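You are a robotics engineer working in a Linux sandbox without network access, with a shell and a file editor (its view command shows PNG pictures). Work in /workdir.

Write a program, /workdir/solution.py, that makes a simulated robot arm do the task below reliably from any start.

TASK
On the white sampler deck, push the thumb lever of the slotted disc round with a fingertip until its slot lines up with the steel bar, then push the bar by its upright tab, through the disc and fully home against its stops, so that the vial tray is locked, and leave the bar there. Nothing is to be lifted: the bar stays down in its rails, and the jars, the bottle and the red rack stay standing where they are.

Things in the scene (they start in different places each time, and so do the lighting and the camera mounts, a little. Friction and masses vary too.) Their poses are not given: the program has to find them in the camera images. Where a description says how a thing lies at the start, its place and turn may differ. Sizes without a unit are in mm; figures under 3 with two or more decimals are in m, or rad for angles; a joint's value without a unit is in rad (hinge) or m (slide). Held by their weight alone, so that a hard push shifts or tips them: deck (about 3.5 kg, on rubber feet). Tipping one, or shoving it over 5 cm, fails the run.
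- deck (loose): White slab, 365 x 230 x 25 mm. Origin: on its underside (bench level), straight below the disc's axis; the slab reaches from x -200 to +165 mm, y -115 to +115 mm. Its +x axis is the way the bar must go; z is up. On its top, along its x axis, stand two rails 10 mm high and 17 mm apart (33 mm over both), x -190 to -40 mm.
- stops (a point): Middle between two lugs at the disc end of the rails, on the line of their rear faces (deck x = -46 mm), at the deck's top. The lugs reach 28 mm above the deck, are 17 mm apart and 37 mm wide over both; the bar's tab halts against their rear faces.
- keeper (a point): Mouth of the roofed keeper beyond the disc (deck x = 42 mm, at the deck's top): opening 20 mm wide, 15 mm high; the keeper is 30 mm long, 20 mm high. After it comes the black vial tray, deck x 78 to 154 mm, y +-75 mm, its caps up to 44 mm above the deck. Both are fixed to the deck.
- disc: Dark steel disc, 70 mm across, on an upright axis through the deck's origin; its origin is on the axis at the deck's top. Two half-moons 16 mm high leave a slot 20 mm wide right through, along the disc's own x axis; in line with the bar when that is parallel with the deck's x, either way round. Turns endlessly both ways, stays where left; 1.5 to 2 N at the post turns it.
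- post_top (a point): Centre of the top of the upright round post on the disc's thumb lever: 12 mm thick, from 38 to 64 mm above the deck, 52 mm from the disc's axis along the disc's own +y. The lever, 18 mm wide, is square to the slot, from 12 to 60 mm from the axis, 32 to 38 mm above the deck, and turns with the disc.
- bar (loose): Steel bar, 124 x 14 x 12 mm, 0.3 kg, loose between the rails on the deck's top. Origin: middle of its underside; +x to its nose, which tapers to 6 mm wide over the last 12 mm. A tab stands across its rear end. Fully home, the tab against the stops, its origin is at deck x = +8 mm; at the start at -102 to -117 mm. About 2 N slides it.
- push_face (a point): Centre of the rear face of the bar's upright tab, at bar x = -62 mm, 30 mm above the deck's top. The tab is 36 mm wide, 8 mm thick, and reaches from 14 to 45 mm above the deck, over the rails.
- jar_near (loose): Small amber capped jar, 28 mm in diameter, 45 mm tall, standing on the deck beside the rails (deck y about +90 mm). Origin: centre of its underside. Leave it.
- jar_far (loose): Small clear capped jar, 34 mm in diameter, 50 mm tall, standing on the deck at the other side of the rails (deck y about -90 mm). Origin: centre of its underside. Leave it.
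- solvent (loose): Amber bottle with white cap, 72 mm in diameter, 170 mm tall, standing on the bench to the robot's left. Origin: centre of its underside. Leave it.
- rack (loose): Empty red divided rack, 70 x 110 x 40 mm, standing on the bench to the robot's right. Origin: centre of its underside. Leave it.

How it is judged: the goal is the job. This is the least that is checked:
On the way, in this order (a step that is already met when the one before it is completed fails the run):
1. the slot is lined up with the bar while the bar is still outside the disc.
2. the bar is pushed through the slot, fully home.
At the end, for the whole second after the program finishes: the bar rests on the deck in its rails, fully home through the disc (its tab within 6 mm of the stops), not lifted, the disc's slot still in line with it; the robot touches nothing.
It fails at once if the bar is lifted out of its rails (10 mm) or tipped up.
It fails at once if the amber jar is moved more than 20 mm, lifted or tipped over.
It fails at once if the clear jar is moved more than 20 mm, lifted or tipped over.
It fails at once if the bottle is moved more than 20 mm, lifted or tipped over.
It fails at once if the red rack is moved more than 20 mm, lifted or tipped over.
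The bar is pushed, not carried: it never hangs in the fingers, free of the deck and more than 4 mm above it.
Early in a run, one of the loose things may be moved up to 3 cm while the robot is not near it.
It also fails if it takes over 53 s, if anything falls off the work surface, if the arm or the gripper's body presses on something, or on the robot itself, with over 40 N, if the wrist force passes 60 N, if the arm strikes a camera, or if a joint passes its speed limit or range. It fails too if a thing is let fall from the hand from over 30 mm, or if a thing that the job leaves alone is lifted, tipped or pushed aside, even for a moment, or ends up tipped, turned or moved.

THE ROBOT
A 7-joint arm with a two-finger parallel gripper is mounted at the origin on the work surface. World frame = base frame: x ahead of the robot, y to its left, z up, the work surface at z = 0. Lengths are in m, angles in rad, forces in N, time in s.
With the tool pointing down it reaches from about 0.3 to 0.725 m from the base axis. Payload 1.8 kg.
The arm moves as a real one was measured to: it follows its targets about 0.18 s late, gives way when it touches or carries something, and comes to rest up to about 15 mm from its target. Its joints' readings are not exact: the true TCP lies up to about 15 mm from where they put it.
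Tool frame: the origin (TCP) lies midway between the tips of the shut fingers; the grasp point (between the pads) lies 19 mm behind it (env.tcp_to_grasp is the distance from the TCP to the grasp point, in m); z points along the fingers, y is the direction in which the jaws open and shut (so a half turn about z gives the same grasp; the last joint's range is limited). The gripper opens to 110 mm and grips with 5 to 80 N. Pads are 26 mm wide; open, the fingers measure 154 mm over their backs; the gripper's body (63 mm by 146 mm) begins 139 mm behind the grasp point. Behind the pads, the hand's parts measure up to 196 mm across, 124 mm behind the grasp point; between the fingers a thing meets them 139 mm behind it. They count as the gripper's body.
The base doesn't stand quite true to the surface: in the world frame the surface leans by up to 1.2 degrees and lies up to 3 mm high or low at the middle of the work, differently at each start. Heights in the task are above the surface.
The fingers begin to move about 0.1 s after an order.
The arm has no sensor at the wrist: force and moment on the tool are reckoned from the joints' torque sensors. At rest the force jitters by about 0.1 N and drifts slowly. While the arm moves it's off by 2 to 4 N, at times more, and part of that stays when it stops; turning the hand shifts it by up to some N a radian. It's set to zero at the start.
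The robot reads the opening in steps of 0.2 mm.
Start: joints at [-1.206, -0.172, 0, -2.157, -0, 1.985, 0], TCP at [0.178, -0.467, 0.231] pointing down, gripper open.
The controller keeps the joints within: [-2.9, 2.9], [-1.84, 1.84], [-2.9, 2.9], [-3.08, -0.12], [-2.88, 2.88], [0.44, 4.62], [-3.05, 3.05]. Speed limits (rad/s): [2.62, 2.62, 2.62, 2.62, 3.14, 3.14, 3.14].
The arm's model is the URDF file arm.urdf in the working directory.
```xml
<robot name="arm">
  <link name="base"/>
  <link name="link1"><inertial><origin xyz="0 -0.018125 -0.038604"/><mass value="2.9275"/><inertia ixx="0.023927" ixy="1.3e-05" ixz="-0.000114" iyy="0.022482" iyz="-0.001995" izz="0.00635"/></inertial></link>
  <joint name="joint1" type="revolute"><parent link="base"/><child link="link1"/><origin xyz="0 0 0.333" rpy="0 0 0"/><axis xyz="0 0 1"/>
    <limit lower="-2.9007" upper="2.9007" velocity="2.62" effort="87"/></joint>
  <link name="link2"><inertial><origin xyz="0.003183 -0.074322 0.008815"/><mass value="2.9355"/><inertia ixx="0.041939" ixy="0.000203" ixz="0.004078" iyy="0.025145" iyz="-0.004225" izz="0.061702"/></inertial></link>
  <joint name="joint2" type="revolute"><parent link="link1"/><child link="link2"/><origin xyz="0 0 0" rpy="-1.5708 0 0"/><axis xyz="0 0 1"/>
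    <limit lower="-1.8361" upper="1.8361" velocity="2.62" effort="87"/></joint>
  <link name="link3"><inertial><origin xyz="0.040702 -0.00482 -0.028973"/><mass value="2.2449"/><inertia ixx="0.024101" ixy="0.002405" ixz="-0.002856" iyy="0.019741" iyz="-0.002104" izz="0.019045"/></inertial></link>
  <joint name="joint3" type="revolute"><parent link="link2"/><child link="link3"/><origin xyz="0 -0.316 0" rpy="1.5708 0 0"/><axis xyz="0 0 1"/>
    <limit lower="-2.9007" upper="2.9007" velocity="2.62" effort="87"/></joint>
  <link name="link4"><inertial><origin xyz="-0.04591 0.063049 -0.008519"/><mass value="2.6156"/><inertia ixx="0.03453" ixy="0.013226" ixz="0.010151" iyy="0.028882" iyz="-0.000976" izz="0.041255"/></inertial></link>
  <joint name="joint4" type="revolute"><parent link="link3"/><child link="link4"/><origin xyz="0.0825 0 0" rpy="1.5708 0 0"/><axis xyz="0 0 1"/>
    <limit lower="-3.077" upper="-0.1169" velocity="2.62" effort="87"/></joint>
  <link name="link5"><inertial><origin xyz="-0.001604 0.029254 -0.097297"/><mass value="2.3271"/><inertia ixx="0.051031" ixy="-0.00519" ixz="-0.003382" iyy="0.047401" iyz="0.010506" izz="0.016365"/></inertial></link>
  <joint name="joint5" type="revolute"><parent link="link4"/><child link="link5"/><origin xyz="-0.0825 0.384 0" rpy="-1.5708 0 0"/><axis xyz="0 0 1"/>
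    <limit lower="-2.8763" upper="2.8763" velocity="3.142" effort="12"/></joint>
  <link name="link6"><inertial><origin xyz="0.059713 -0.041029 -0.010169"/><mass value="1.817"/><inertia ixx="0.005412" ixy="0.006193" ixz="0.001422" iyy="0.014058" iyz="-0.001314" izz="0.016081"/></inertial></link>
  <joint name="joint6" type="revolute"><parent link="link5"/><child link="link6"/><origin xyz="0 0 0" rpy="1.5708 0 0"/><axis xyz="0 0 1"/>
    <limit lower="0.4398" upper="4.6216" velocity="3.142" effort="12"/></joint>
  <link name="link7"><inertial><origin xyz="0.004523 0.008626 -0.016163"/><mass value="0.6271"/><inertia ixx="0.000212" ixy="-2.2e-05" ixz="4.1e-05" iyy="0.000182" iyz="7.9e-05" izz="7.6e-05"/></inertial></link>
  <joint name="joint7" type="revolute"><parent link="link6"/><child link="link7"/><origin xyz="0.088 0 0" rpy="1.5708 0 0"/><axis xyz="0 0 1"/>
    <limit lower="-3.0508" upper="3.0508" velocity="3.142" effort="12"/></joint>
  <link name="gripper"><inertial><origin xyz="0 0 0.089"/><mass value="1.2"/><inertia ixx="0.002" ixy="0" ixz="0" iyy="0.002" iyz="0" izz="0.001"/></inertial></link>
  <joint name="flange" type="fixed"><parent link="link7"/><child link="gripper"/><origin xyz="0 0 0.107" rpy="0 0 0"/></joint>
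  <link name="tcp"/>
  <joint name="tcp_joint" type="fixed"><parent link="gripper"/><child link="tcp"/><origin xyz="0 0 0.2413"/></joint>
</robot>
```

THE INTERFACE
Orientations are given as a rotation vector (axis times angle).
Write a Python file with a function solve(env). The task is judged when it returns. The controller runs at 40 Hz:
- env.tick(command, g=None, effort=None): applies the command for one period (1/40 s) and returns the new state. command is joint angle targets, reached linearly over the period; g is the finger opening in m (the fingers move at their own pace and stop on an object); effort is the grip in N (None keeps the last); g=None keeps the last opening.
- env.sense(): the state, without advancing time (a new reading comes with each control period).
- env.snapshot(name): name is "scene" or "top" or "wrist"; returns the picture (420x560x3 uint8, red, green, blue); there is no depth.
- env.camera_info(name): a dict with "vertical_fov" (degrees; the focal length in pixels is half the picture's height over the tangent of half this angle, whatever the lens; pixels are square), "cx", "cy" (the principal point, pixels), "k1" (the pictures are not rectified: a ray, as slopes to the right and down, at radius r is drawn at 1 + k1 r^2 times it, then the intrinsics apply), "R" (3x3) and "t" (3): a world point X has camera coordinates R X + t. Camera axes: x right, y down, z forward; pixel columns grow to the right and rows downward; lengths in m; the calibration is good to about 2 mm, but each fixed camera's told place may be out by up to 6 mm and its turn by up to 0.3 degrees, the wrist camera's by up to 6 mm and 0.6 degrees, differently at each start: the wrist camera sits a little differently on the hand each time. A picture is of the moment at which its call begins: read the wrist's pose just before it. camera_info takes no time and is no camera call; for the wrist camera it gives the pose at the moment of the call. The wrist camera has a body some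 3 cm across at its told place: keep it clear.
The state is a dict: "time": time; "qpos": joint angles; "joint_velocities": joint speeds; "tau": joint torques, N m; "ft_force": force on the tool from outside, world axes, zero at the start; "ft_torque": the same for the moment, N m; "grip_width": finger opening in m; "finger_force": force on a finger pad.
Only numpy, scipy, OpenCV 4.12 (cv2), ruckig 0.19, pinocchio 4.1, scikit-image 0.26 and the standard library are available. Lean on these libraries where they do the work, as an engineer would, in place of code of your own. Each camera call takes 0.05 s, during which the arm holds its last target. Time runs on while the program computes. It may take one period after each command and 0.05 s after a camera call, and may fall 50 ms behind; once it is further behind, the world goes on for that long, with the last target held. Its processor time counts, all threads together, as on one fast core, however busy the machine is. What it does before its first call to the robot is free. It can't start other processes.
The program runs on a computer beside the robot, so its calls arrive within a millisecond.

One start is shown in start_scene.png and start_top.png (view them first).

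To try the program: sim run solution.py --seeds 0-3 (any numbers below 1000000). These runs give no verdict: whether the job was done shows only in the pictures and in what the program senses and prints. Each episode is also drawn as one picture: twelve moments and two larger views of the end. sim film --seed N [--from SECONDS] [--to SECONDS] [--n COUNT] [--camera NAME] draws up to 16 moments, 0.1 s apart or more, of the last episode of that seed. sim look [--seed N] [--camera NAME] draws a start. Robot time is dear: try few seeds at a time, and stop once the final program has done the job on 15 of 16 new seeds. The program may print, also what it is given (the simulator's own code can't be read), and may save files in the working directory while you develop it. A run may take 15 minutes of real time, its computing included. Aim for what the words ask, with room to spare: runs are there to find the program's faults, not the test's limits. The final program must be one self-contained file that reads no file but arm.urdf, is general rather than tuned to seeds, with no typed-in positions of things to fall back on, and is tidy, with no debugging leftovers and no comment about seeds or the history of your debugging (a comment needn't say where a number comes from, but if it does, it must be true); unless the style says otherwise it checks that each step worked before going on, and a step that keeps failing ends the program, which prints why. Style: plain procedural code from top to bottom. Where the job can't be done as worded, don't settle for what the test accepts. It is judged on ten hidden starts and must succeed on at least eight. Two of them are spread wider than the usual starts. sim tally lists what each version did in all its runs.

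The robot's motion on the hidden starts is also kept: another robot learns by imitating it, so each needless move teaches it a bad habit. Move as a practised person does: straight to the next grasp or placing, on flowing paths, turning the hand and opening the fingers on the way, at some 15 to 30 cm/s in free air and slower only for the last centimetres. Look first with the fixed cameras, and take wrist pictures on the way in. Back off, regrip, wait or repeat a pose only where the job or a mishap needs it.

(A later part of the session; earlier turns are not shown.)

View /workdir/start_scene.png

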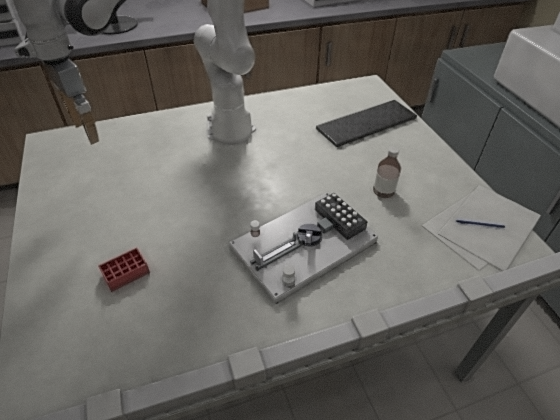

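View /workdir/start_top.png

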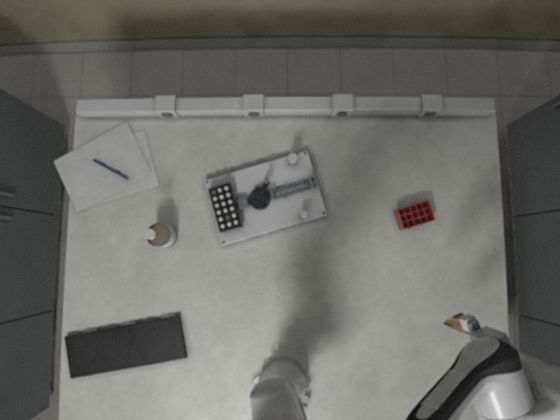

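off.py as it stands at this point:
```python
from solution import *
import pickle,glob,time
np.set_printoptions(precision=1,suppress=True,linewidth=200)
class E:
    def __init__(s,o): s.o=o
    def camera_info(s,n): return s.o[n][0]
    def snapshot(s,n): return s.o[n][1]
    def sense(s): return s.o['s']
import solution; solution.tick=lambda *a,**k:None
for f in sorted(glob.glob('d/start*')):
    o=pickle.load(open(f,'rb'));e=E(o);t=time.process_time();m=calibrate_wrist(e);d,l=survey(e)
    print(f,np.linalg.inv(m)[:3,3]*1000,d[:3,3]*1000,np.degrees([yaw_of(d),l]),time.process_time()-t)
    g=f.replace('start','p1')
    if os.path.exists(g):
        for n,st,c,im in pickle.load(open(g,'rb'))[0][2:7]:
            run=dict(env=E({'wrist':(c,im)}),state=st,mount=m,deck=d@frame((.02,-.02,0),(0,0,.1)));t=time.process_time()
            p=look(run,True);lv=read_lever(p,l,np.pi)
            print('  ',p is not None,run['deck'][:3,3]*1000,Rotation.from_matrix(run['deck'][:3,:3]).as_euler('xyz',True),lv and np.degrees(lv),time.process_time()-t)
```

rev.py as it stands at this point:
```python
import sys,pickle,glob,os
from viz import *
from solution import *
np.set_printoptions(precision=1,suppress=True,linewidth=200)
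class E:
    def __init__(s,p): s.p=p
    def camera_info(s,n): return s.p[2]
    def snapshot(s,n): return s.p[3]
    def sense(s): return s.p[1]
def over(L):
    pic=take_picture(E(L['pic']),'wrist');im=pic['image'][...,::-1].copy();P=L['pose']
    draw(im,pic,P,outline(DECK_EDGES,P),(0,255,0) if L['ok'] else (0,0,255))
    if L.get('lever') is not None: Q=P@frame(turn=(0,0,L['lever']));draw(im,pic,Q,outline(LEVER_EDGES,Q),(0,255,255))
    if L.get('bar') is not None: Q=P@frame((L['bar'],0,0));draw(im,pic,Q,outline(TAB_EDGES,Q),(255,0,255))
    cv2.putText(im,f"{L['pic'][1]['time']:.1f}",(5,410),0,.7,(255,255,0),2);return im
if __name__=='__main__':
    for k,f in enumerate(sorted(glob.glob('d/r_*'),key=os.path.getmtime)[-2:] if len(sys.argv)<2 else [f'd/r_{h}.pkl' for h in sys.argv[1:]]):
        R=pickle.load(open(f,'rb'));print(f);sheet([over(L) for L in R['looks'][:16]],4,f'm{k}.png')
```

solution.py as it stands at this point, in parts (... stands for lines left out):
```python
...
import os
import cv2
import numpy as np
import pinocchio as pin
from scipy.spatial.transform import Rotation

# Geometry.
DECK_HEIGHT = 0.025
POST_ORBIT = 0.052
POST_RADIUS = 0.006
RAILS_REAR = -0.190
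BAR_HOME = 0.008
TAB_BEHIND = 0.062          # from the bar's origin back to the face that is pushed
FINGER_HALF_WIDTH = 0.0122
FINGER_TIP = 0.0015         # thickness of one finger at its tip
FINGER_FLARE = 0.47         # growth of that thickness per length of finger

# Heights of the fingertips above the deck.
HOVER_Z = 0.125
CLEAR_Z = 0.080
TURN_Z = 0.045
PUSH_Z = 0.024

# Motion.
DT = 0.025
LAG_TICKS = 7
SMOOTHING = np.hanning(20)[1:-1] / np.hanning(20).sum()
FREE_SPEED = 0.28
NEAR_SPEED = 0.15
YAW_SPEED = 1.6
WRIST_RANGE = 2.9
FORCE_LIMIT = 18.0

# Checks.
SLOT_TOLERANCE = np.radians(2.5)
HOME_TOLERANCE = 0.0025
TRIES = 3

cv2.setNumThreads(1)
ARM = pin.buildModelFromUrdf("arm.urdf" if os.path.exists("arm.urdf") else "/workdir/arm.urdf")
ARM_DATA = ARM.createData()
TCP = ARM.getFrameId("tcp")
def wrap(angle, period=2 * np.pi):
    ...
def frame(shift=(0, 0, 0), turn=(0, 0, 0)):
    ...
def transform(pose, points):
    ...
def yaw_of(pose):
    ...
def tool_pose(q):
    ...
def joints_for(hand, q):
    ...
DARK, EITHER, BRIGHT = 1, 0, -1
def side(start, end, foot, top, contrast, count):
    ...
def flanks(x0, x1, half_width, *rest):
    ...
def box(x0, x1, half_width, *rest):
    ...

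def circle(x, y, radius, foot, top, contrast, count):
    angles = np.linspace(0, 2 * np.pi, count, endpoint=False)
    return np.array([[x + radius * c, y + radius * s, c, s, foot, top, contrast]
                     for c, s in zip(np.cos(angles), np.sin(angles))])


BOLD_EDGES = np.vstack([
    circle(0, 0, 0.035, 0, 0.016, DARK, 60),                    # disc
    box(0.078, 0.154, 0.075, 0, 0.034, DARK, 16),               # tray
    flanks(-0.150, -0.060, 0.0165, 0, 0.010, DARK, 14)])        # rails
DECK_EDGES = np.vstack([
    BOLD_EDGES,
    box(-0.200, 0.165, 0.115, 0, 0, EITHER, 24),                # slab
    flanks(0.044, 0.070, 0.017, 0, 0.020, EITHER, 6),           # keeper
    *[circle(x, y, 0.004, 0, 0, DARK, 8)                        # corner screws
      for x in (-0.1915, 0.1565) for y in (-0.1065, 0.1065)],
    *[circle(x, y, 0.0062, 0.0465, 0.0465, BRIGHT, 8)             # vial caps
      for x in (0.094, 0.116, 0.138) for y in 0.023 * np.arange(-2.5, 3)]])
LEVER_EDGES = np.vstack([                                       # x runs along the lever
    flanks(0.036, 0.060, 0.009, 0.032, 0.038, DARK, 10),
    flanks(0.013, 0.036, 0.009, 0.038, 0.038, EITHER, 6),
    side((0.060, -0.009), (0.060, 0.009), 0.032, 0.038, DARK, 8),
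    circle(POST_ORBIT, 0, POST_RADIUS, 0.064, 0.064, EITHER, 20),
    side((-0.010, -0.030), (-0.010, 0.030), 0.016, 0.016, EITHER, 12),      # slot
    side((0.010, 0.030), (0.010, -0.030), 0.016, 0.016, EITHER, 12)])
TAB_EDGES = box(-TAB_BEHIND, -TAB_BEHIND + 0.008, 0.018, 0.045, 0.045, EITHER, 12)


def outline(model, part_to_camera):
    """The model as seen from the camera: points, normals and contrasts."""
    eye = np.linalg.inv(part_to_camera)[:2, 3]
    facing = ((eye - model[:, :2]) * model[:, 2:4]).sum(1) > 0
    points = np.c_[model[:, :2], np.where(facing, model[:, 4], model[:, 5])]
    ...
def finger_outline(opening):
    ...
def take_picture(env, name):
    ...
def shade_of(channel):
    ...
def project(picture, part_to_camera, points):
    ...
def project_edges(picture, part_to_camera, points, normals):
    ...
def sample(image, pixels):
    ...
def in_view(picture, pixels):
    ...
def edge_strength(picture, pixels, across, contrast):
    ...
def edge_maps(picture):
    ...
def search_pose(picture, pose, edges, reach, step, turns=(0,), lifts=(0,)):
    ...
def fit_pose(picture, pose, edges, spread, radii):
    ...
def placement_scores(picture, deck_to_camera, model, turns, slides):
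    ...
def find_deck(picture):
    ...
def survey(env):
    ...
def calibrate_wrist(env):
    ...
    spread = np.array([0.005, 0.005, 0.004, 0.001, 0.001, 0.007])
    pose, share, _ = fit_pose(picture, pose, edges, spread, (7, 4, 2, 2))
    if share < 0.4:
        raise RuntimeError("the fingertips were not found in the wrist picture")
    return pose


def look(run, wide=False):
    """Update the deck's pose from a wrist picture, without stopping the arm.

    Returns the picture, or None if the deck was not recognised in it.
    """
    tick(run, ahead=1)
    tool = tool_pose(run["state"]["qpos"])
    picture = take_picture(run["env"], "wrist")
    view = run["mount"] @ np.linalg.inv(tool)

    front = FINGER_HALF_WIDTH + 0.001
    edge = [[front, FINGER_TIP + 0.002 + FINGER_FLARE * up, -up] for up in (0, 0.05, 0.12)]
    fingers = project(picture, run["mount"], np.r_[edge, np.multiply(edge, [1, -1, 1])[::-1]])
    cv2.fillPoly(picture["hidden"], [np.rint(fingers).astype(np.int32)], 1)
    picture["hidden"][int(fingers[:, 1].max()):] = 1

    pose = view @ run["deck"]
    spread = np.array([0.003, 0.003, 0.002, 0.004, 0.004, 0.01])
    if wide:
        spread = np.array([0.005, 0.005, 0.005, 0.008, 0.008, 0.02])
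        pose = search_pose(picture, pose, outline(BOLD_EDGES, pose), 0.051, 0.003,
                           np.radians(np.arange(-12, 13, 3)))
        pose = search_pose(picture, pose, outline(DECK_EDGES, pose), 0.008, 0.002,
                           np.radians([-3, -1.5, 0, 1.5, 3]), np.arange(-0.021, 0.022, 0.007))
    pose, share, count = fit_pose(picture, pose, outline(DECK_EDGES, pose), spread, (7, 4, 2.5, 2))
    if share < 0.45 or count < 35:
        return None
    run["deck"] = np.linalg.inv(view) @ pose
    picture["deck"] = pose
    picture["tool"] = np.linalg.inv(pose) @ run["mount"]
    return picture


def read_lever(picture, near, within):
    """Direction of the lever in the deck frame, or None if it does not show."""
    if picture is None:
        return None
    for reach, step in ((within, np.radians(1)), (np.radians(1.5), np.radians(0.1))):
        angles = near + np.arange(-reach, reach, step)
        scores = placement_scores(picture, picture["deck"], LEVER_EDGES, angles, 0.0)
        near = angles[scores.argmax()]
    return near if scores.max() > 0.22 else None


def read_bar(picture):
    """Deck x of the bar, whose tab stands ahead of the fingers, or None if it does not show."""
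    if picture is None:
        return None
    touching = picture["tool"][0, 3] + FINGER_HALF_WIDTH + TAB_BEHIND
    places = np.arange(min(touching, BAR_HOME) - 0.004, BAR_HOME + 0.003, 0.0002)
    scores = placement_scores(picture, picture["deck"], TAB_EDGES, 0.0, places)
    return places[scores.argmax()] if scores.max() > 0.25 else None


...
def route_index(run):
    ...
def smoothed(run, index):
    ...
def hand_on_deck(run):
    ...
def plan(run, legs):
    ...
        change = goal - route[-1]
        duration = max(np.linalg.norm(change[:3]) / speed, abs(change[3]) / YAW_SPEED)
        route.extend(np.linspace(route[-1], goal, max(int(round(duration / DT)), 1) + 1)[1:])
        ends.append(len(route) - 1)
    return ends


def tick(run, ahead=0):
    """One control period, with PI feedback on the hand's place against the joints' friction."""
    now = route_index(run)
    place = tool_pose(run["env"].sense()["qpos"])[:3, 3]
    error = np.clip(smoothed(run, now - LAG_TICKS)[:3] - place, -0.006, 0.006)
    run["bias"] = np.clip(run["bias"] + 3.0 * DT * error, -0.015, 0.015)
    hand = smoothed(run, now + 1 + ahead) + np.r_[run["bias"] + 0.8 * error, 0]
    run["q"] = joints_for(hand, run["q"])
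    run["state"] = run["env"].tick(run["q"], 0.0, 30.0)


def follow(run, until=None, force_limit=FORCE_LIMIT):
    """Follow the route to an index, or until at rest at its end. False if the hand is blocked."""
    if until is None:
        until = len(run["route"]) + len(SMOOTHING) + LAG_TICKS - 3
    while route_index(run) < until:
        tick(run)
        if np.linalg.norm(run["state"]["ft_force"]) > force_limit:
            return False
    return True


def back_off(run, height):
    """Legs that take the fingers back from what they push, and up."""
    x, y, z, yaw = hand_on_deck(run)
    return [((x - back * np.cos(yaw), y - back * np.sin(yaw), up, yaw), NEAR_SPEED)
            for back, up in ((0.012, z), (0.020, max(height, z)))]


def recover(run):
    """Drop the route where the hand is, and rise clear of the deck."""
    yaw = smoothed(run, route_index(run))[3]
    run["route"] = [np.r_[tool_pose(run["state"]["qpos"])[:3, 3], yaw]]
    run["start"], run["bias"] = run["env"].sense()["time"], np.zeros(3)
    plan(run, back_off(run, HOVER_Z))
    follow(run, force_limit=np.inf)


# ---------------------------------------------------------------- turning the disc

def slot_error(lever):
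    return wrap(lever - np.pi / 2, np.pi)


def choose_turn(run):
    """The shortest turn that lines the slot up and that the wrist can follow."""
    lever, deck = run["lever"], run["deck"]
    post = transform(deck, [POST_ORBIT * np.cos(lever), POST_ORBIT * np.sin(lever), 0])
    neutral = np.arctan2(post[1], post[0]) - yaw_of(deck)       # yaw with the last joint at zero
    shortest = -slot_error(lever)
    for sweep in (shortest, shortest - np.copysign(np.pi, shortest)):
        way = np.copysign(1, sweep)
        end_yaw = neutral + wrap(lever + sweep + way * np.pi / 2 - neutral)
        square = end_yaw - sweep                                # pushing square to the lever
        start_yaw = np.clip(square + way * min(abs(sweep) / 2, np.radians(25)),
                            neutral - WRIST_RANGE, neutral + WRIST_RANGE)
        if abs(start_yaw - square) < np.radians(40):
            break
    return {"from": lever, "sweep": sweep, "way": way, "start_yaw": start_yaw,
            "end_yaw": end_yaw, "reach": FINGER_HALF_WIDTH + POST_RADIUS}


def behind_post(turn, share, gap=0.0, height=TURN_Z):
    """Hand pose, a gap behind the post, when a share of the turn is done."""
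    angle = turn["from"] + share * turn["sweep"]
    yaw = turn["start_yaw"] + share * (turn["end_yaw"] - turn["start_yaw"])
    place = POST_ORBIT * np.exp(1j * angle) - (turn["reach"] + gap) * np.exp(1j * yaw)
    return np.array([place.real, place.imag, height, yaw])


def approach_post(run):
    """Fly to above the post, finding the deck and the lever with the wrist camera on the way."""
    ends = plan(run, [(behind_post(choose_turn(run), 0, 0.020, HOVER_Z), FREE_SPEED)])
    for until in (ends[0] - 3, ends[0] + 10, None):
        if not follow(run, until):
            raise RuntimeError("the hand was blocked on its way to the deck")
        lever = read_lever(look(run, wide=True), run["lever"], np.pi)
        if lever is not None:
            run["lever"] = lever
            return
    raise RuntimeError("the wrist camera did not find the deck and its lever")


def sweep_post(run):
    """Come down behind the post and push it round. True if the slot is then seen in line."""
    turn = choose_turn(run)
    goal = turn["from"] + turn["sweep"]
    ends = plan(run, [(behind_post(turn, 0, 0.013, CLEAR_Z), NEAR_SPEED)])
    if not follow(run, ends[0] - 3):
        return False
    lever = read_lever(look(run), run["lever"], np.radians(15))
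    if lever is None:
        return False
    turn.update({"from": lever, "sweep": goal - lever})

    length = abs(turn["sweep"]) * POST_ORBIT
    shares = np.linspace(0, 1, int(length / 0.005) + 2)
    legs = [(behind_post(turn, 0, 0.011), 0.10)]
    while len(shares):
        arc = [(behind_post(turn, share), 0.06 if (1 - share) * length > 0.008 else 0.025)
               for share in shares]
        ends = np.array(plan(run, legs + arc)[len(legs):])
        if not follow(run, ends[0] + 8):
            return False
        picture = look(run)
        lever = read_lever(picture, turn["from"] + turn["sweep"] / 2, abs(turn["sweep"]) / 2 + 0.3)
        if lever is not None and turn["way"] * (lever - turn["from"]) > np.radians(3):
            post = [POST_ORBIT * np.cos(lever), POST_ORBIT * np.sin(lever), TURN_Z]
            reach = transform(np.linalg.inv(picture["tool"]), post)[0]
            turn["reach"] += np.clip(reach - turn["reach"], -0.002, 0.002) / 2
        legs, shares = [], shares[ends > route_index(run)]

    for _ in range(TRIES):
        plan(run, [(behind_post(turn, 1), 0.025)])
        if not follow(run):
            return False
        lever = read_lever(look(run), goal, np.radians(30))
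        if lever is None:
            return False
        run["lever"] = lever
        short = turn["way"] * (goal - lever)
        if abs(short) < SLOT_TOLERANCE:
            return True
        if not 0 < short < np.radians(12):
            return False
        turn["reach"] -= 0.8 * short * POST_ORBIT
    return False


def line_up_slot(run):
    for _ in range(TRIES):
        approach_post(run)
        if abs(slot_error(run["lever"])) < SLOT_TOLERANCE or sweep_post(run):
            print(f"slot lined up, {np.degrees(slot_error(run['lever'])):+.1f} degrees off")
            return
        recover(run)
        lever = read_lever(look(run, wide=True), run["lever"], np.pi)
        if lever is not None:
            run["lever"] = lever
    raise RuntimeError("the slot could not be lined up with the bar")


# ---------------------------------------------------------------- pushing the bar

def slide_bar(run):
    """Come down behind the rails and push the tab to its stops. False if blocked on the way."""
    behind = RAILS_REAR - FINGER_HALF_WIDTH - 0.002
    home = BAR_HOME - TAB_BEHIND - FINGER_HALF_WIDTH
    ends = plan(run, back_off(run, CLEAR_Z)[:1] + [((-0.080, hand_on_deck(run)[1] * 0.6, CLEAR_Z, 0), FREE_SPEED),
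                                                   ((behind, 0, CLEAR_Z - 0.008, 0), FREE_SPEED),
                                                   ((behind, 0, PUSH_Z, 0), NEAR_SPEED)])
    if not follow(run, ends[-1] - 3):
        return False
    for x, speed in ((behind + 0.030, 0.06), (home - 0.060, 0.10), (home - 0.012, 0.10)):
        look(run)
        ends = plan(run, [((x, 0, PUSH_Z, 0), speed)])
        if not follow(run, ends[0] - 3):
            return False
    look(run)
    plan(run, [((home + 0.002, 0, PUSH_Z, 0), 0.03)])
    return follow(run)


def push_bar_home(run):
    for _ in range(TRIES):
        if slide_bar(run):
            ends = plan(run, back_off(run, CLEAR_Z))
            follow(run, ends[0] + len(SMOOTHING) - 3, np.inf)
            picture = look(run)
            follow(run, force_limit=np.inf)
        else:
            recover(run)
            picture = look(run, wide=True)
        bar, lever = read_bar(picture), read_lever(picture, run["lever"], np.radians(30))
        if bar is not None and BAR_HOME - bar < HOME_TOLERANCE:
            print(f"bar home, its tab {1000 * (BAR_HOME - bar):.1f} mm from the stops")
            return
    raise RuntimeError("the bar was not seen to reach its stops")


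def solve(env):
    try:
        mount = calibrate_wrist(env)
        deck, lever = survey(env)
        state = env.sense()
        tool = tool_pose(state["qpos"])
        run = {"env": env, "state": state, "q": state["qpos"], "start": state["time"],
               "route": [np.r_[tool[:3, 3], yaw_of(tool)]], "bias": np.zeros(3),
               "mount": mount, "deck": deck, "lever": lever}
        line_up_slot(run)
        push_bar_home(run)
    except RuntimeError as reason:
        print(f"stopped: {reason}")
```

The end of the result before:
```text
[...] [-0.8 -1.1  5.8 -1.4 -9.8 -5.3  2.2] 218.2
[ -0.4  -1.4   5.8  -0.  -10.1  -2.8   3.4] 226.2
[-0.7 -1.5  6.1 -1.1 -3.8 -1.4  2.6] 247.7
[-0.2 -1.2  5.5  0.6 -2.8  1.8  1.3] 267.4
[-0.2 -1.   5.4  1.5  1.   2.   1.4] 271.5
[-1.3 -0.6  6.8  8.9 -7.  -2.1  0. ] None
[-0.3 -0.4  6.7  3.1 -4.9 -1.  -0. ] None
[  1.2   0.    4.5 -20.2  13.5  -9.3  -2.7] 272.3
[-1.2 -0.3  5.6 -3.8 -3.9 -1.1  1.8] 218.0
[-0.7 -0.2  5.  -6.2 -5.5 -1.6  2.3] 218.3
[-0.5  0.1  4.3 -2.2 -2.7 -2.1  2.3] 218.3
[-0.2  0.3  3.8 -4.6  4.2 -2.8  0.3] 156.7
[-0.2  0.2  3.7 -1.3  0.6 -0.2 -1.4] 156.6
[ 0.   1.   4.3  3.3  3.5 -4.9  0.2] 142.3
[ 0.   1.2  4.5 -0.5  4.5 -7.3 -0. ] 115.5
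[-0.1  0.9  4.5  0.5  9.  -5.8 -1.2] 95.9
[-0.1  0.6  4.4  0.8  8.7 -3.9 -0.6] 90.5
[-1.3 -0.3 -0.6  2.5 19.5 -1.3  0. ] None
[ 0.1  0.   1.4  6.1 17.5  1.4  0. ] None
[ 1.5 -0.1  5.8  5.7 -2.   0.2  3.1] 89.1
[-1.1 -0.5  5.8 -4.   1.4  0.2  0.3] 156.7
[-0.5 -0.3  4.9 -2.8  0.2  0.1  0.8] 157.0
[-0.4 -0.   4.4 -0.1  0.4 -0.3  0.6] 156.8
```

```bash
cd /workdir; python - <<'E'
s=open('solution.py').read()
def rep(a,b):
    global s
    assert s.count(a)==1,a
    s=s.replace(a,b)
def span(a,b,t):
    global s
    i=s.index(a);j=s.index(b,i);s=s[:i]+t+s[j:]
span('BOLD_EDGES =','TAB_EDGES','''BOLD_EDGES = np.vstack([
    circle(0, 0, 0.0377, 0, 0, DARK, 60),                       # plate under the half-moons
    box(0.078, 0.154, 0.075, 0, 0.030, DARK, 16),               # tray
    flanks(-0.150, -0.060, 0.0165, 0, 0.010, DARK, 14)])        # rails
DECK_EDGES = np.vstack([
    BOLD_EDGES,
    box(-0.1973, 0.1623, 0.1123, 0, 0, EITHER, 24),             # flat of the slab's top
    flanks(0.044, 0.070, 0.017, 0, 0.020, EITHER, 6),           # keeper
    side((0.042, 0.015), (0.042, -0.015), 0.020, 0.020, EITHER, 6),
    *[circle(x, y, 0.0037, 0, 0, DARK, 8)                       # corner screws
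      for x in (-0.190, 0.155) for y in (-0.105, 0.105)],
    *[circle(x, y, 0.0063, 0.044, 0.044, BRIGHT, 8)             # vial caps
      for x in (0.0937, 0.1156, 0.1375) for y in 0.0229 * np.arange(-2.5, 3)]])
LEVER_EDGES = np.vstack([                                       # x runs along the lever
    flanks(0.036, 0.060, 0.0086, 0.032, 0.038, DARK, 10),
    flanks(0.013, 0.036, 0.0086, 0.038, 0.038, EITHER, 6),
    side((0.0596, -0.008), (0.0596, 0.008), 0.032, 0.038, DARK, 8),
    circle(POST_ORBIT, 0, POST_RADIUS, POST_TOP, POST_TOP, EITHER, 20),
    side((-0.010, -0.030), (-0.010, 0.030), 0.016, 0.016, EITHER, 12),      # slot
    side((0.010, 0.030), (0.010, -0.030), 0.016, 0.016, EITHER, 12)])
''')
rep('POST_RADIUS = 0.006\n','POST_RADIUS = 0.006\nPOST_TOP = 0.064\n')
rep('TURN_Z = 0.045','TURN_Z = 0.047');rep('PUSH_Z = 0.024','PUSH_Z = 0.025');rep('CLEAR_Z = 0.080','CLEAR_Z = 0.078')
rep('FREE_SPEED = 0.28','FREE_SPEED = 0.26')
rep('FORCE_LIMIT = 18.0','FORCE_LIMIT = 15.0\nSEATING_FORCE = 4.0')
rep('np.radians(2.5)\n','np.radians(3)\n')
rep('''def look(run, wide=False):''','''def lever_in_sight(run):
    """Whether the disc and its post should now be in the wrist picture, clear of the fingers."""
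    to_tool = np.linalg.inv(tool_pose(run["state"]["qpos"])) @ run["deck"]
    post = [POST_ORBIT * np.cos(run["lever"]), POST_ORBIT * np.sin(run["lever"]), POST_TOP]
    local = transform(run["mount"], [*transform(to_tool, [[0, 0, 0], post]),
                                     [FINGER_HALF_WIDTH, 0, 0]])
    *things, fingertip = local[:, :2] / local[:, 2:]
    return all(abs(right) < 0.45 and -0.33 < down < fingertip[1] - 0.04 + 0.4 * abs(right)
               for right, down in things)


def look(run, wide=False):''')
span('    touching = picture','    scores = placement_scores(picture, picture["deck"], TAB','''    places = np.arange(RAILS_REAR + TAB_BEHIND, BAR_HOME + 0.002, 0.0003)
''')
rep('Deck x of the bar, whose tab stands ahead of the fingers, or None if it does not show.','Deck x of the bar, or None if its tab does not show.')
rep('scores.max() > 0.22','scores.max() > 0.32')
span('def tick(','def back_off','''def tick(run, ahead=0):
    """One control period. The target is taken some periods ahead if it is about to be held."""
    now = route_index(run)
    place = tool_pose(run["env"].sense()["qpos"])[:3, 3]

    # PI feedback against the joints' friction; the integral acts mainly at low speed.
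    due = smoothed(run, now - LAG_TICKS)[:3]
    speed = np.linalg.norm(smoothed(run, now)[:3] - due) / (LAG_TICKS * DT)
    error = np.clip(due - place, -0.008, 0.008)
    run["bias"] = np.clip(run["bias"] + 4 * DT * error / (1 + (speed / 0.08) ** 2), -0.015, 0.015)
    hand = smoothed(run, now + 1 + ahead) + np.r_[run["bias"] + 0.9 * error, 0]
    run["q"] = joints_for(hand, run["q"])
    run["state"] = run["env"].tick(run["q"], 0.0, 30.0)

    # The force reading drifts with the arm's pose, so its zero follows it in free air.
    run["force"] += 0.4 * (run["state"]["ft_force"] - run["force"])
    if place[2] - run["deck"][2, 3] > POST_TOP + 0.005:
        run["force_zero"] += 0.1 * (run["force"] - run["force_zero"])


def blocked(run):
    return np.linalg.norm(run["force"] - run["force_zero"]) > FORCE_LIMIT


def follow(run, until, guarded=True):
    """Follow the route up to an index. False if the hand is blocked."""
    while route_index(run) < until:
        tick(run)
        if guarded and blocked(run):
            return False
    return True


''')
span('def back_off','def solve','''def back_off(run, height):
    """Legs that take the fingers back from what they push, and up."""
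    x, y, z, yaw = hand_on_deck(run)
    return [((x - back * np.cos(yaw), y - back * np.sin(yaw), up, yaw), NEAR_SPEED)
            for back, up in ((0.012, z), (0.025, max(height, z)))]


def recover(run):
    """Drop the route where the hand is, rise clear of the deck and look at it afresh."""
    yaw = smoothed(run, route_index(run))[3]
    run["route"] = [np.r_[tool_pose(run["state"]["qpos"])[:3, 3], yaw]]
    run["start"], run["bias"] = run["env"].sense()["time"], np.zeros(3)
    ends = plan(run, back_off(run, HOVER_Z))
    follow(run, ends[-1] + SETTLE_TICKS, guarded=False)
    return look(run, wide=True)


# ---------------------------------------------------------------- turning the disc

def slot_error(lever):
    return wrap(lever - np.pi / 2, np.pi)


def choose_turn(run):
    """The shortest turn that lines the slot up and that the wrist can follow."""
    lever, deck = run["lever"], run["deck"]
    post = transform(deck, [POST_ORBIT * np.cos(lever), POST_ORBIT * np.sin(lever), 0])
    neutral = np.arctan2(post[1], post[0]) - yaw_of(deck)       # yaw with the last joint at zero
    shortest = -slot_error(lever)
    options = []
    for sweep in (shortest, shortest - np.copysign(np.pi, shortest)):
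        way = np.copysign(1, sweep)
        end_yaw = neutral + wrap(lever + sweep + way * np.pi / 2 - neutral)
        square = end_yaw - sweep                                # pushing square to the lever
        start_yaw = np.clip(square + way * min(abs(sweep) / 2, np.radians(25)),
                            neutral - WRIST_RANGE, neutral + WRIST_RANGE)
        awkward = abs(start_yaw - square) > np.radians(40) or abs(end_yaw - neutral) > WRIST_RANGE
        effort = abs(sweep) + 0.2 * abs(start_yaw - hand_on_deck(run)[3])
        options.append(((awkward, effort), {"from": lever, "sweep": sweep, "start_yaw": start_yaw,
                                            "end_yaw": end_yaw,
                                            "reach": FINGER_HALF_WIDTH + POST_RADIUS}))
    return min(options, key=lambda option: option[0])[1]


def behind_post(turn, share, gap=0.0, height=TURN_Z):
    """Hand pose, a gap behind the post, when a share of the turn is done."""
    angle = turn["from"] + share * turn["sweep"]
    yaw = turn["start_yaw"] + share * (turn["end_yaw"] - turn["start_yaw"])
    place = POST_ORBIT * np.exp(1j * angle) - (turn["reach"] + gap) * np.exp(1j * yaw)
    return np.array([place.real, place.imag, height, yaw])


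def approach_post(run, gap, height, speed, wide):
    """Head for a place above and behind the post until the wrist camera has read the lever."""
    for attempt in range(TRIES):
        extra = 0.020 * max(attempt - 1, 0)                     # last try: stand further off
        ends = plan(run, [(behind_post(choose_turn(run), 0, gap + extra, height + extra), speed)])
        clear = follow(run, ends[0] + (SETTLE_TICKS if attempt else -4))
        while clear and not lever_in_sight(run) and route_index(run) < ends[0] + SETTLE_TICKS:
            clear = follow(run, route_index(run) + 1)
        if not clear:
            return False
        lever = read_lever(look(run, wide or attempt > 0), run["lever"], np.pi)
        if lever is not None:
            run["lever"] = lever
            return True
    return False


def sweep_post(run):
    """Come down behind the post and push it round. False if the hand is blocked."""
    turn = choose_turn(run)
    length = abs(turn["sweep"]) * POST_ORBIT
    shares = np.linspace(0, 1, int(length / 0.004) + 2)
    legs = [(behind_post(turn, 0, 0.013, CLEAR_Z), NEAR_SPEED), (behind_post(turn, 0, 0.011), 0.10)]
    while len(shares):
        arc = [(behind_post(turn, share), 0.06 if (1 - share) * length > 0.006 else 0.025)
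               for share in shares]
        ends = np.array(plan(run, legs + arc)[len(legs):])
        if not follow(run, min(ends[0] + 10, ends[-1])):
            return False

        # Once the post is moving, measure how far ahead of the TCP it rides.
        picture = look(run)
        lever = read_lever(picture, turn["from"] + turn["sweep"] / 2, abs(turn["sweep"]) / 2 + 0.3)
        if lever is not None and abs(lever - turn["from"]) > np.radians(3):
            post = [POST_ORBIT * np.cos(lever), POST_ORBIT * np.sin(lever), TURN_Z]
            reach = transform(np.linalg.inv(picture["tool"]), post)[0]
            turn["reach"] += np.clip(reach - turn["reach"], -0.002, 0.002) / 2
        legs, shares = [], shares[ends > route_index(run)]
    ends = plan(run, [(behind_post(turn, 1), 0.025)])
    return follow(run, ends[0] + 9)


def line_up_slot(run):
    """Turn the disc, and check the slot while the hand is leaving for the bar."""
    for _ in range(TRIES):
        if (approach_post(run, 0.020, HOVER_Z, FREE_SPEED, wide=True)
                and approach_post(run, 0.014, CLEAR_Z + 0.005, NEAR_SPEED, wide=False)
                and sweep_post(run)):
            ends = plan(run, back_off(run, CLEAR_Z) + [(behind_tab(None, CLEAR_Z), FREE_SPEED)])
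            follow(run, ends[0] + 13, guarded=False)
            picture = look(run)
        else:
            picture = recover(run)
        lever = read_lever(picture, run["lever"], np.pi)
        if lever is None:
            continue
        run["lever"] = lever
        if abs(slot_error(lever)) < SLOT_TOLERANCE:
            print(f"slot lined up, {np.degrees(slot_error(lever)):+.1f} degrees off")
            return
    recover(run)
    raise RuntimeError("the slot was not seen to line up with the bar")


# ---------------------------------------------------------------- pushing the bar

def behind_tab(bar, height, gap=0.0):
    """Hand pose a gap behind the tab of a bar at this deck x, or (None) behind the rails."""
    face = RAILS_REAR - 0.002 if bar is None else bar - TAB_BEHIND - gap
    return np.array([face - FINGER_HALF_WIDTH, 0, height, 0])


def slide_bar(run, bar):
    """Come down behind the tab and push it onto its stops. False if blocked on the way."""
    ends = plan(run, [(behind_tab(bar, CLEAR_Z, 0.013), FREE_SPEED),
                      (behind_tab(bar, PUSH_Z, 0.013), NEAR_SPEED)])
    if not follow(run, ends[-1] - 2):
        return False
    look(run)
    if bar is None or bar < BAR_HOME - 0.030:
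        ends = plan(run, [(behind_tab(bar, PUSH_Z, 0.013) + [0.025, 0, 0, 0], 0.06),
                          (behind_tab(BAR_HOME, PUSH_Z, 0.010), 0.11)])
        if not follow(run, ends[-1] - 3):
            return False
        look(run)

    # Aim a little past the stops, and finish as soon as they are felt.
    ends = plan(run, [(behind_tab(BAR_HOME, PUSH_Z, -0.005), 0.03)])
    near_stops = behind_tab(BAR_HOME, PUSH_Z, 0.002)[0]
    sliding = [-run["force"] @ run["deck"][:3, 0]]
    while route_index(run) < ends[0] + SETTLE_TICKS:
        tick(run)
        resistance = -run["force"] @ run["deck"][:3, 0]
        if hand_on_deck(run)[0] < near_stops:
            sliding.append(resistance)
        elif resistance > np.median(sliding) + SEATING_FORCE:
            break
        if blocked(run):
            return False
    return True


def push_bar_home(run):
    """Push the bar, leave it, and check in a wrist picture that it is home."""
    bar = None
    for _ in range(TRIES):
        if slide_bar(run, bar):
            ends = plan(run, back_off(run, CLEAR_Z))
            follow(run, ends[-1] + SETTLE_TICKS, guarded=False)
            picture = look(run)
        else:
            picture = recover(run)
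        bar = read_bar(picture)
        if bar is not None and BAR_HOME - bar < HOME_TOLERANCE:
            print(f"bar home, its tab {1000 * (BAR_HOME - bar):+.1f} mm from the stops")
            return
    raise RuntimeError("the bar was not seen to reach its stops")


''')
rep('FREE_SPEED = 0.26','SETTLE_TICKS = len(SMOOTHING) + LAG_TICKS - 3\nFREE_SPEED = 0.26')
rep('''               "mount": mount''','''               "force": np.zeros(3), "force_zero": np.zeros(3),
               "mount": mount''')
open('solution.py','w').write(s)
E
cat >> hooks.py <<'E'
_sv=survey
def survey(env):
    f=REC['fit'];d,l=_sv(env);OUT.append(f"fing {f[1]:.2f} {np.linalg.inv(f[0])[:3,3]*1000} deck {d[:2,3]*1000} {np.degrees(yaw_of(d)):.0f} lever {np.degrees(l):.0f}");return d,l
E
python off.py && cat solution.py hooks.py > dev.py && sim run dev.py --seeds 1-4; python rev.py
```

```text
d/start_0947b6.pkl [  74.     1.7 -218.9] [606.1  33.4  25.1] [ 67.7 216. ] 0.16528285599999992
   True [609.6  26.   35.8] [-0.2 -0.4 67.7] 219.1999999999979 0.06146425600000005
   True [609.6  27.2  35. ] [-0.4 -0.6 67.7] 217.49999999999795 0.05047327999999984
   True [609.2  27.6  34.9] [-0.4 -0.7 67.7] 217.39999999999796 0.05103855000000013
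   True [609.5  25.1  30.8] [-0.2 -0.1 67.4] None 0.04386503300000011
   True [607.9  24.4  35.6] [ 0.  -0.  67.8] 219.1999999999979 0.03841041600000006
d/start_d0884b.pkl [  73.2    6.8 -219.3] [470.8 204.6  25. ] [110.4 158. ] 0.1575816689999998
   True [484.8 191.7  31.6] [  0.1   0.  110.2] 156.79999999999797 0.05311180999999987
   True [484.4 193.3  31.7] [  0.   -0.  110.3] 157.19999999999797 0.045066781999999916
   True [483.9 193.9  31.6] [  0.1  -0.1 110.4] 156.69999999999797 0.04845107100000012
   True [484.4 193.3  30.7] [  0.   -0.1 110.4] None 0.04686581200000006
   True [483.7 191.   29.9] [  0.1  -0.1 110.3] 157.09999999999798 0.04662633199999999
d/start_eb1737.pkl [  74.9    1.1 -221.2] [ 450.6 -102.6   24.9] [ 71.3 190. ] 0.15784265899999994
seed 1: ran (11.55 s, 0.05 s of it while the program computed)
  peaks (forces smoothed over 0.04 s; joint_speed as a share of its limit): {'wrist_N': 5.19, 'joint_speed': 0.36}
  printed:
    slot lined up, +0.3 degrees off
    bar home, its tab -0.8 mm from the stops
    6e180 fing 0.99 [  73.2    6.9 -219.4] deck [470.8 204.6] 110 lever 158
    2.98 cpu49 W fit 0.68 113 d[-18.2  -8.3   7.5] r[  0.2  -0.  110.5] tcp[-100.2   59.4  126.1] F[-4.4  5.5 -0.1] lever 156.5 (0.35) post[38.4 52.4]
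    3.20 cpu13  fit 0.78 219 d[ 0.9 -1.  -1.1] r[  0.2   0.  110.4] tcp[-67.4  20.7 121.1] F[-4.   5.3  1.3] lever 156.9 (0.37) post[16.5 10.8]
    4.08 cpu12  fit 0.76 134 d[ 0.7  0.4 -0.8] r[  0.2   0.  110.6] tcp[-69.2   3.1  47. ] F[-5.4  5.9 -1.3] lever 156.3 (0.37) post[28.   0.5]
    4.45 cpu12  fit 0.72 132 d[0.5 0.  0.1] r[  0.2   0.  110.7] tcp[-60.1  16.3  46. ] F[-2.3  2.5 -1.9] lever 150.1 (0.37) post[17.9  0.3]
    4.83 cpu17  fit 0.79 145 d[ 0.6 -0.   0.4] r[  0.2   0.  110.6] tcp[-47.2  37.6  46. ] F[-2.4  3.5  1. ] lever 125.3 (0.48) post[17.7  1.5]
    5.20 cpu14  fit 0.79 158 d[ 0.5 -0.1  0.2] r[  0.2   0.1 110.5] tcp[-30.2  49.5  45.9] F[-3.1  4.2  1.2] lever 103.6 (0.54) post[17.9  1.5]
    5.95 cpu15  fit 0.78 155 d[0.1 0.  0.3] r[  0.1   0.1 110.4] tcp[-21.1  51.4  48.6] F[-5.8  8.2 -0.7] lever 90.3 (0.54) post[20.9 -0.4]
    6.80 cpu14  fit 0.84 84 d[-3.7  1.6 -1.7] r[  0.1   0.1 110.4] tcp[-177.9    8.8   78.4] F[-1.   6.5  0.2]
    8.07 cpu15  fit 0.77 63 d[ 1.  -0.3 -0.9] r[  0.1   0.1 110.4] tcp[-125.9   -2.3   25.9] F[-3.1  7.5  1.6]
    10.20 cpu15  fit 0.85 100 d[ 0.3 -0.9  0.6] r[  0.1   0.  110.4] tcp[-86.6   1.2  82.8] F[-2.5  6.1  0.6] bar 8.8 (0.50)
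seed 2: ran (10.37 s, 0.05 s of it while the program computed)
  peaks (forces smoothed over 0.04 s; joint_speed as a share of its limit): {'wrist_N': 5.39, 'joint_speed': 0.24}
  printed:
    slot lined up, -0.0 degrees off
    bar home, its tab -0.5 mm from the stops
    b4346 fing 0.97 [  74.9    1.1 -221.2] deck [ 450.6 -102.7] 71 lever 190
    1.73 cpu42 W fit 0.58 104 d[-10.5  -1.1   2.6] r[ 0.  -0.1 71.4] tcp[-148.9   51.3  144.3] F[-0.2 -0.3 -2.5] lever 192.1 (0.52) post[ 82.7 -82.6]
    1.98 cpu19  fit 0.77 241 d[ 1.5 -1.  -0.6] r[-0.1 -0.1 71.5] tcp[-91.4  35.4 134.5] F[ 0.9  0.5 -0.8] lever 193.2 (0.58) post[ 60.6 -16.6]
    2.85 cpu18  fit 0.68 137 d[ 0.6  0.  -0.4] r[-0.1 -0.1 71.6] tcp[-68.2   9.7  48.3] F[-1.3  0.3 -1. ] lever 192.4 (0.50) post[27.  -1.4]
    3.23 cpu14  fit 0.74 146 d[-0.1 -0.2  0.1] r[-0.2 -0.1 71.6] tcp[-61.   -7.4  46.9] F[-3.   0.9  0.4] lever 202.7 (0.45) post[18.2  0.2]
    3.60 cpu15  fit 0.74 140 d[ 0.1 -0.2 -0.5] r[-0.3 -0.2 71.7] tcp[-50.9 -30.4  47.4] F[-1.5 -1.6  1.8] lever 227.9 (0.45) post[18.  -0.8]
    3.98 cpu15  fit 0.77 160 d[ 0.3 -0.1 -0.4] r[-0.4 -0.2 71.6] tcp[-36.1 -45.5  47.9] F[-2.1 -1.1 -0.5] lever 249.4 (0.55) post[18.  -1.6]
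    4.12 cpu13  fit 0.80 167 d[-0.  -0.1  0.2] r[-0.5 -0.2 71.6] tcp[-28.8 -49.6  47.7] F[-2.8 -1.8  2.1] lever 258.0 (0.56) post[17.9 -1.8]
    4.88 cpu15  fit 0.76 158 d[-0.3 -0.3  0.4] r[-0.5 -0.2 71.5] tcp[-20.4 -52.4  47.4] F[0.6 1.9 0.4] lever 270.0 (0.55) post[20.4 -0.8]
    5.72 cpu15  fit 0.67 67 d[-3.2  1.6 -0.6] r[-0.5 -0.2 71.2] tcp[-181.8  -10.3   73.9] F[-1.1 -0.4  0.6]
    7.03 cpu17  fit 0.65 53 d[ 2.4 -0.2  0.6] r[-0.5 -0.3 71.2] tcp[-127.9   -1.9   23.5] F[-2.  -1.   0.2]
    9.03 cpu14  fit 0.74 87 d[-0.1 -1.2  0.9] r[-0.4 -0.3 71.2] tcp[-86.8   0.9  82. ] F[-1.5  0.8 -1.6] bar 8.5 (0.46)
seed 3: ran (10.47 s, 0.05 s of it while the program computed)
  peaks (forces smoothed over 0.04 s; joint_speed as a share of its limit): {'wrist_N': 4.99, 'joint_speed': 0.37}
  printed:
    slot lined up, +1.4 degrees off
    bar home, its tab -0.8 mm from the stops
    dc35e fing 0.96 [  70.5    2.9 -218. ] deck [575.8 -50.9] 94 lever 128
    2.38 cpu54 W fit 0.76 111 d[-6.9 -5.3  7.9] r[ 0.   0.  93.8] tcp[-88.3  77.  126.1] F[-2.5 -3.2 -1.3] lever 128.8 (0.61) post[56.5 35. ]
    2.58 cpu22  fit 0.74 134 d[ 0.1 -0.8 -1. ] r[-0.   0.  94.1] tcp[-62.5  45.9 118.6] F[-1.4 -0.5 -2.1] lever 127.7 (0.57) post[29. 11.]
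    3.45 cpu12  fit 0.70 104 d[ 1.4 -0.4 -0.9] r[-0.1  0.1 94.2] tcp[-57.8  32.8  47.8] F[-2.4 -3.7 -2.1] lever 128.2 (0.54) post[26.9  0.1]
    3.85 cpu15  fit 0.69 112 d[ 0.6  0.  -0.2] r[-0.2  0.1 94.2] tcp[-42.8  40.8  47. ] F[-2.2 -4.1 -3.4] lever 118.8 (0.51) post[18.4 -1. ]
    4.08 cpu15  fit 0.66 121 d[ 0.3 -0.   0.1] r[-0.3  0.1 94.1] tcp[-31.2  48.2  47.1] F[-3.3 -5.  -0.5] lever 104.6 (0.51) post[18.3  0. ]
    4.83 cpu15  fit 0.67 124 d[ 0.1 -0.3 -0.2] r[-0.4  0.1 94. ] tcp[-22.4  52.5  48.9] F[-3.7  0.6 -0.9] lever 91.4 (0.50) post[21.2  0.7]
    5.67 cpu11  fit 0.62 58 d[-1.8  0.9  0.2] r[-0.4  0.1 93.4] tcp[-179.8    9.1   74.8] F[-0.5 -3.4  0.4]
    7.00 cpu18  fit 0.73 59 d[ 0.2  0.2 -2. ] r[-0.5  0.1 93.7] tcp[-125.5   -2.7   26.8] F[-2.3 -3.9 -0. ]
    9.12 cpu16  fit 0.81 92 d[-0.2 -0.7 -0.2] r[-0.5  0.1 93.6] tcp[-86.4   1.3  83.3] F[-2.  -2.1 -1.5] bar 8.8 (0.38)
seed 4: ran (10.92 s)
  peaks (forces smoothed over 0.04 s; joint_speed as a share of its limit): {'wrist_N': 4.99, 'joint_speed': 0.23}
  printed:
    slot lined up, -0.3 degrees off
    bar home, its tab -0.8 mm from the stops
    59ea7 fing 0.95 [  69.3    2.9 -225. ] deck [546.1 -44.4] 71 lever 192
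    2.12 cpu62 W fit 0.61 110 d[ -5.5 -12.   11.3] r[ 0.2  0.  70.8] tcp[-140.4   70.1  126.6] F[ 3.7 -0.3 -0.7] lever 194.6 (0.47) post[109.2 -55.3]
    2.35 cpu14  fit 0.70 193 d[ 0.6 -0.6 -1.6] r[ 0.2  0.1 70.8] tcp[-91.7  47.6 121.9] F[6.5 0.5 0.3] lever 194.0 (0.54) post[72.  -5.6]
    3.23 cpu13  fit 0.68 132 d[ 0.8  0.1 -1. ] r[ 0.1  0.2 70.7] tcp[-68.6   9.2  47.8] F[ 5.7  0.  -0.5] lever 192.1 (0.44) post[26.8 -1.7]
    3.60 cpu15  fit 0.75 141 d[ 0.1 -0.2 -0.3] r[ 0.1  0.2 70.7] tcp[-61.7 -10.7  49.1] F[ 4.3 -0.2  1.4] lever 203.3 (0.40) post[17.  -2.3]
    3.98 cpu13  fit 0.76 136 d[-0.1 -0.  -0.3] r[ 0.1  0.2 70.7] tcp[-51.4 -32.1  48.1] F[ 4.  -1.7  1.3] lever 227.0 (0.44) post[16.9 -2.6]
    4.35 cpu14  fit 0.79 157 d[ 0.1 -0.2 -0.2] r[ 0.   0.3 70.7] tcp[-34.7 -45.9  47.3] F[ 5.2 -2.2  0.5] lever 250.6 (0.52) post[17.7 -1.4]
    4.47 cpu14  fit 0.81 162 d[ 0.1 -0.1 -0.1] r[-0.   0.4 70.7] tcp[-29.  -49.2  47.3] F[ 5.7 -1.1  0.5] lever 257.0 (0.51) post[17.4 -1.7]
    5.22 cpu11  fit 0.86 166 d[-0.1 -0.2 -0. ] r[-0.   0.5 70.7] tcp[-19.8 -52.4  47.5] F[ 7.5  3.5 -0.2] lever 269.7 (0.55) post[19.6 -0.8]
    6.08 cpu14  fit 0.62 58 d[-2.6  1.5  0.1] r[ 0.   0.5 70.8] tcp[-183.4  -11.1   72.8] F[ 6.6 -0.7 -0.5]
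    7.38 cpu12  fit 0.60 48 d[ 1.7 -0.5 -0.1] r[ 0.1  0.5 70.6] tcp[-126.3   -2.7   24. ] F[6.9 2.2 0.2]
    9.57 cpu11  fit 0.73 83 d[-0.1 -0.8  0.7] r[ 0.1  0.5 70.6] tcp[-86.2   0.6  82.8] F[7.1 0.8 1. ] bar 8.8 (0.52)
seed 1 drawn, picture: /workdir/pics/film_11_1.png
seed 2 drawn, picture: /workdir/pics/film_11_2.png
seed 3 drawn, picture: /workdir/pics/film_11_3.png
seed 4 drawn, picture: /workdir/pics/film_11_4.png
4 run
d/r_59ea7.pkl
d/r_b4346.pkl
```

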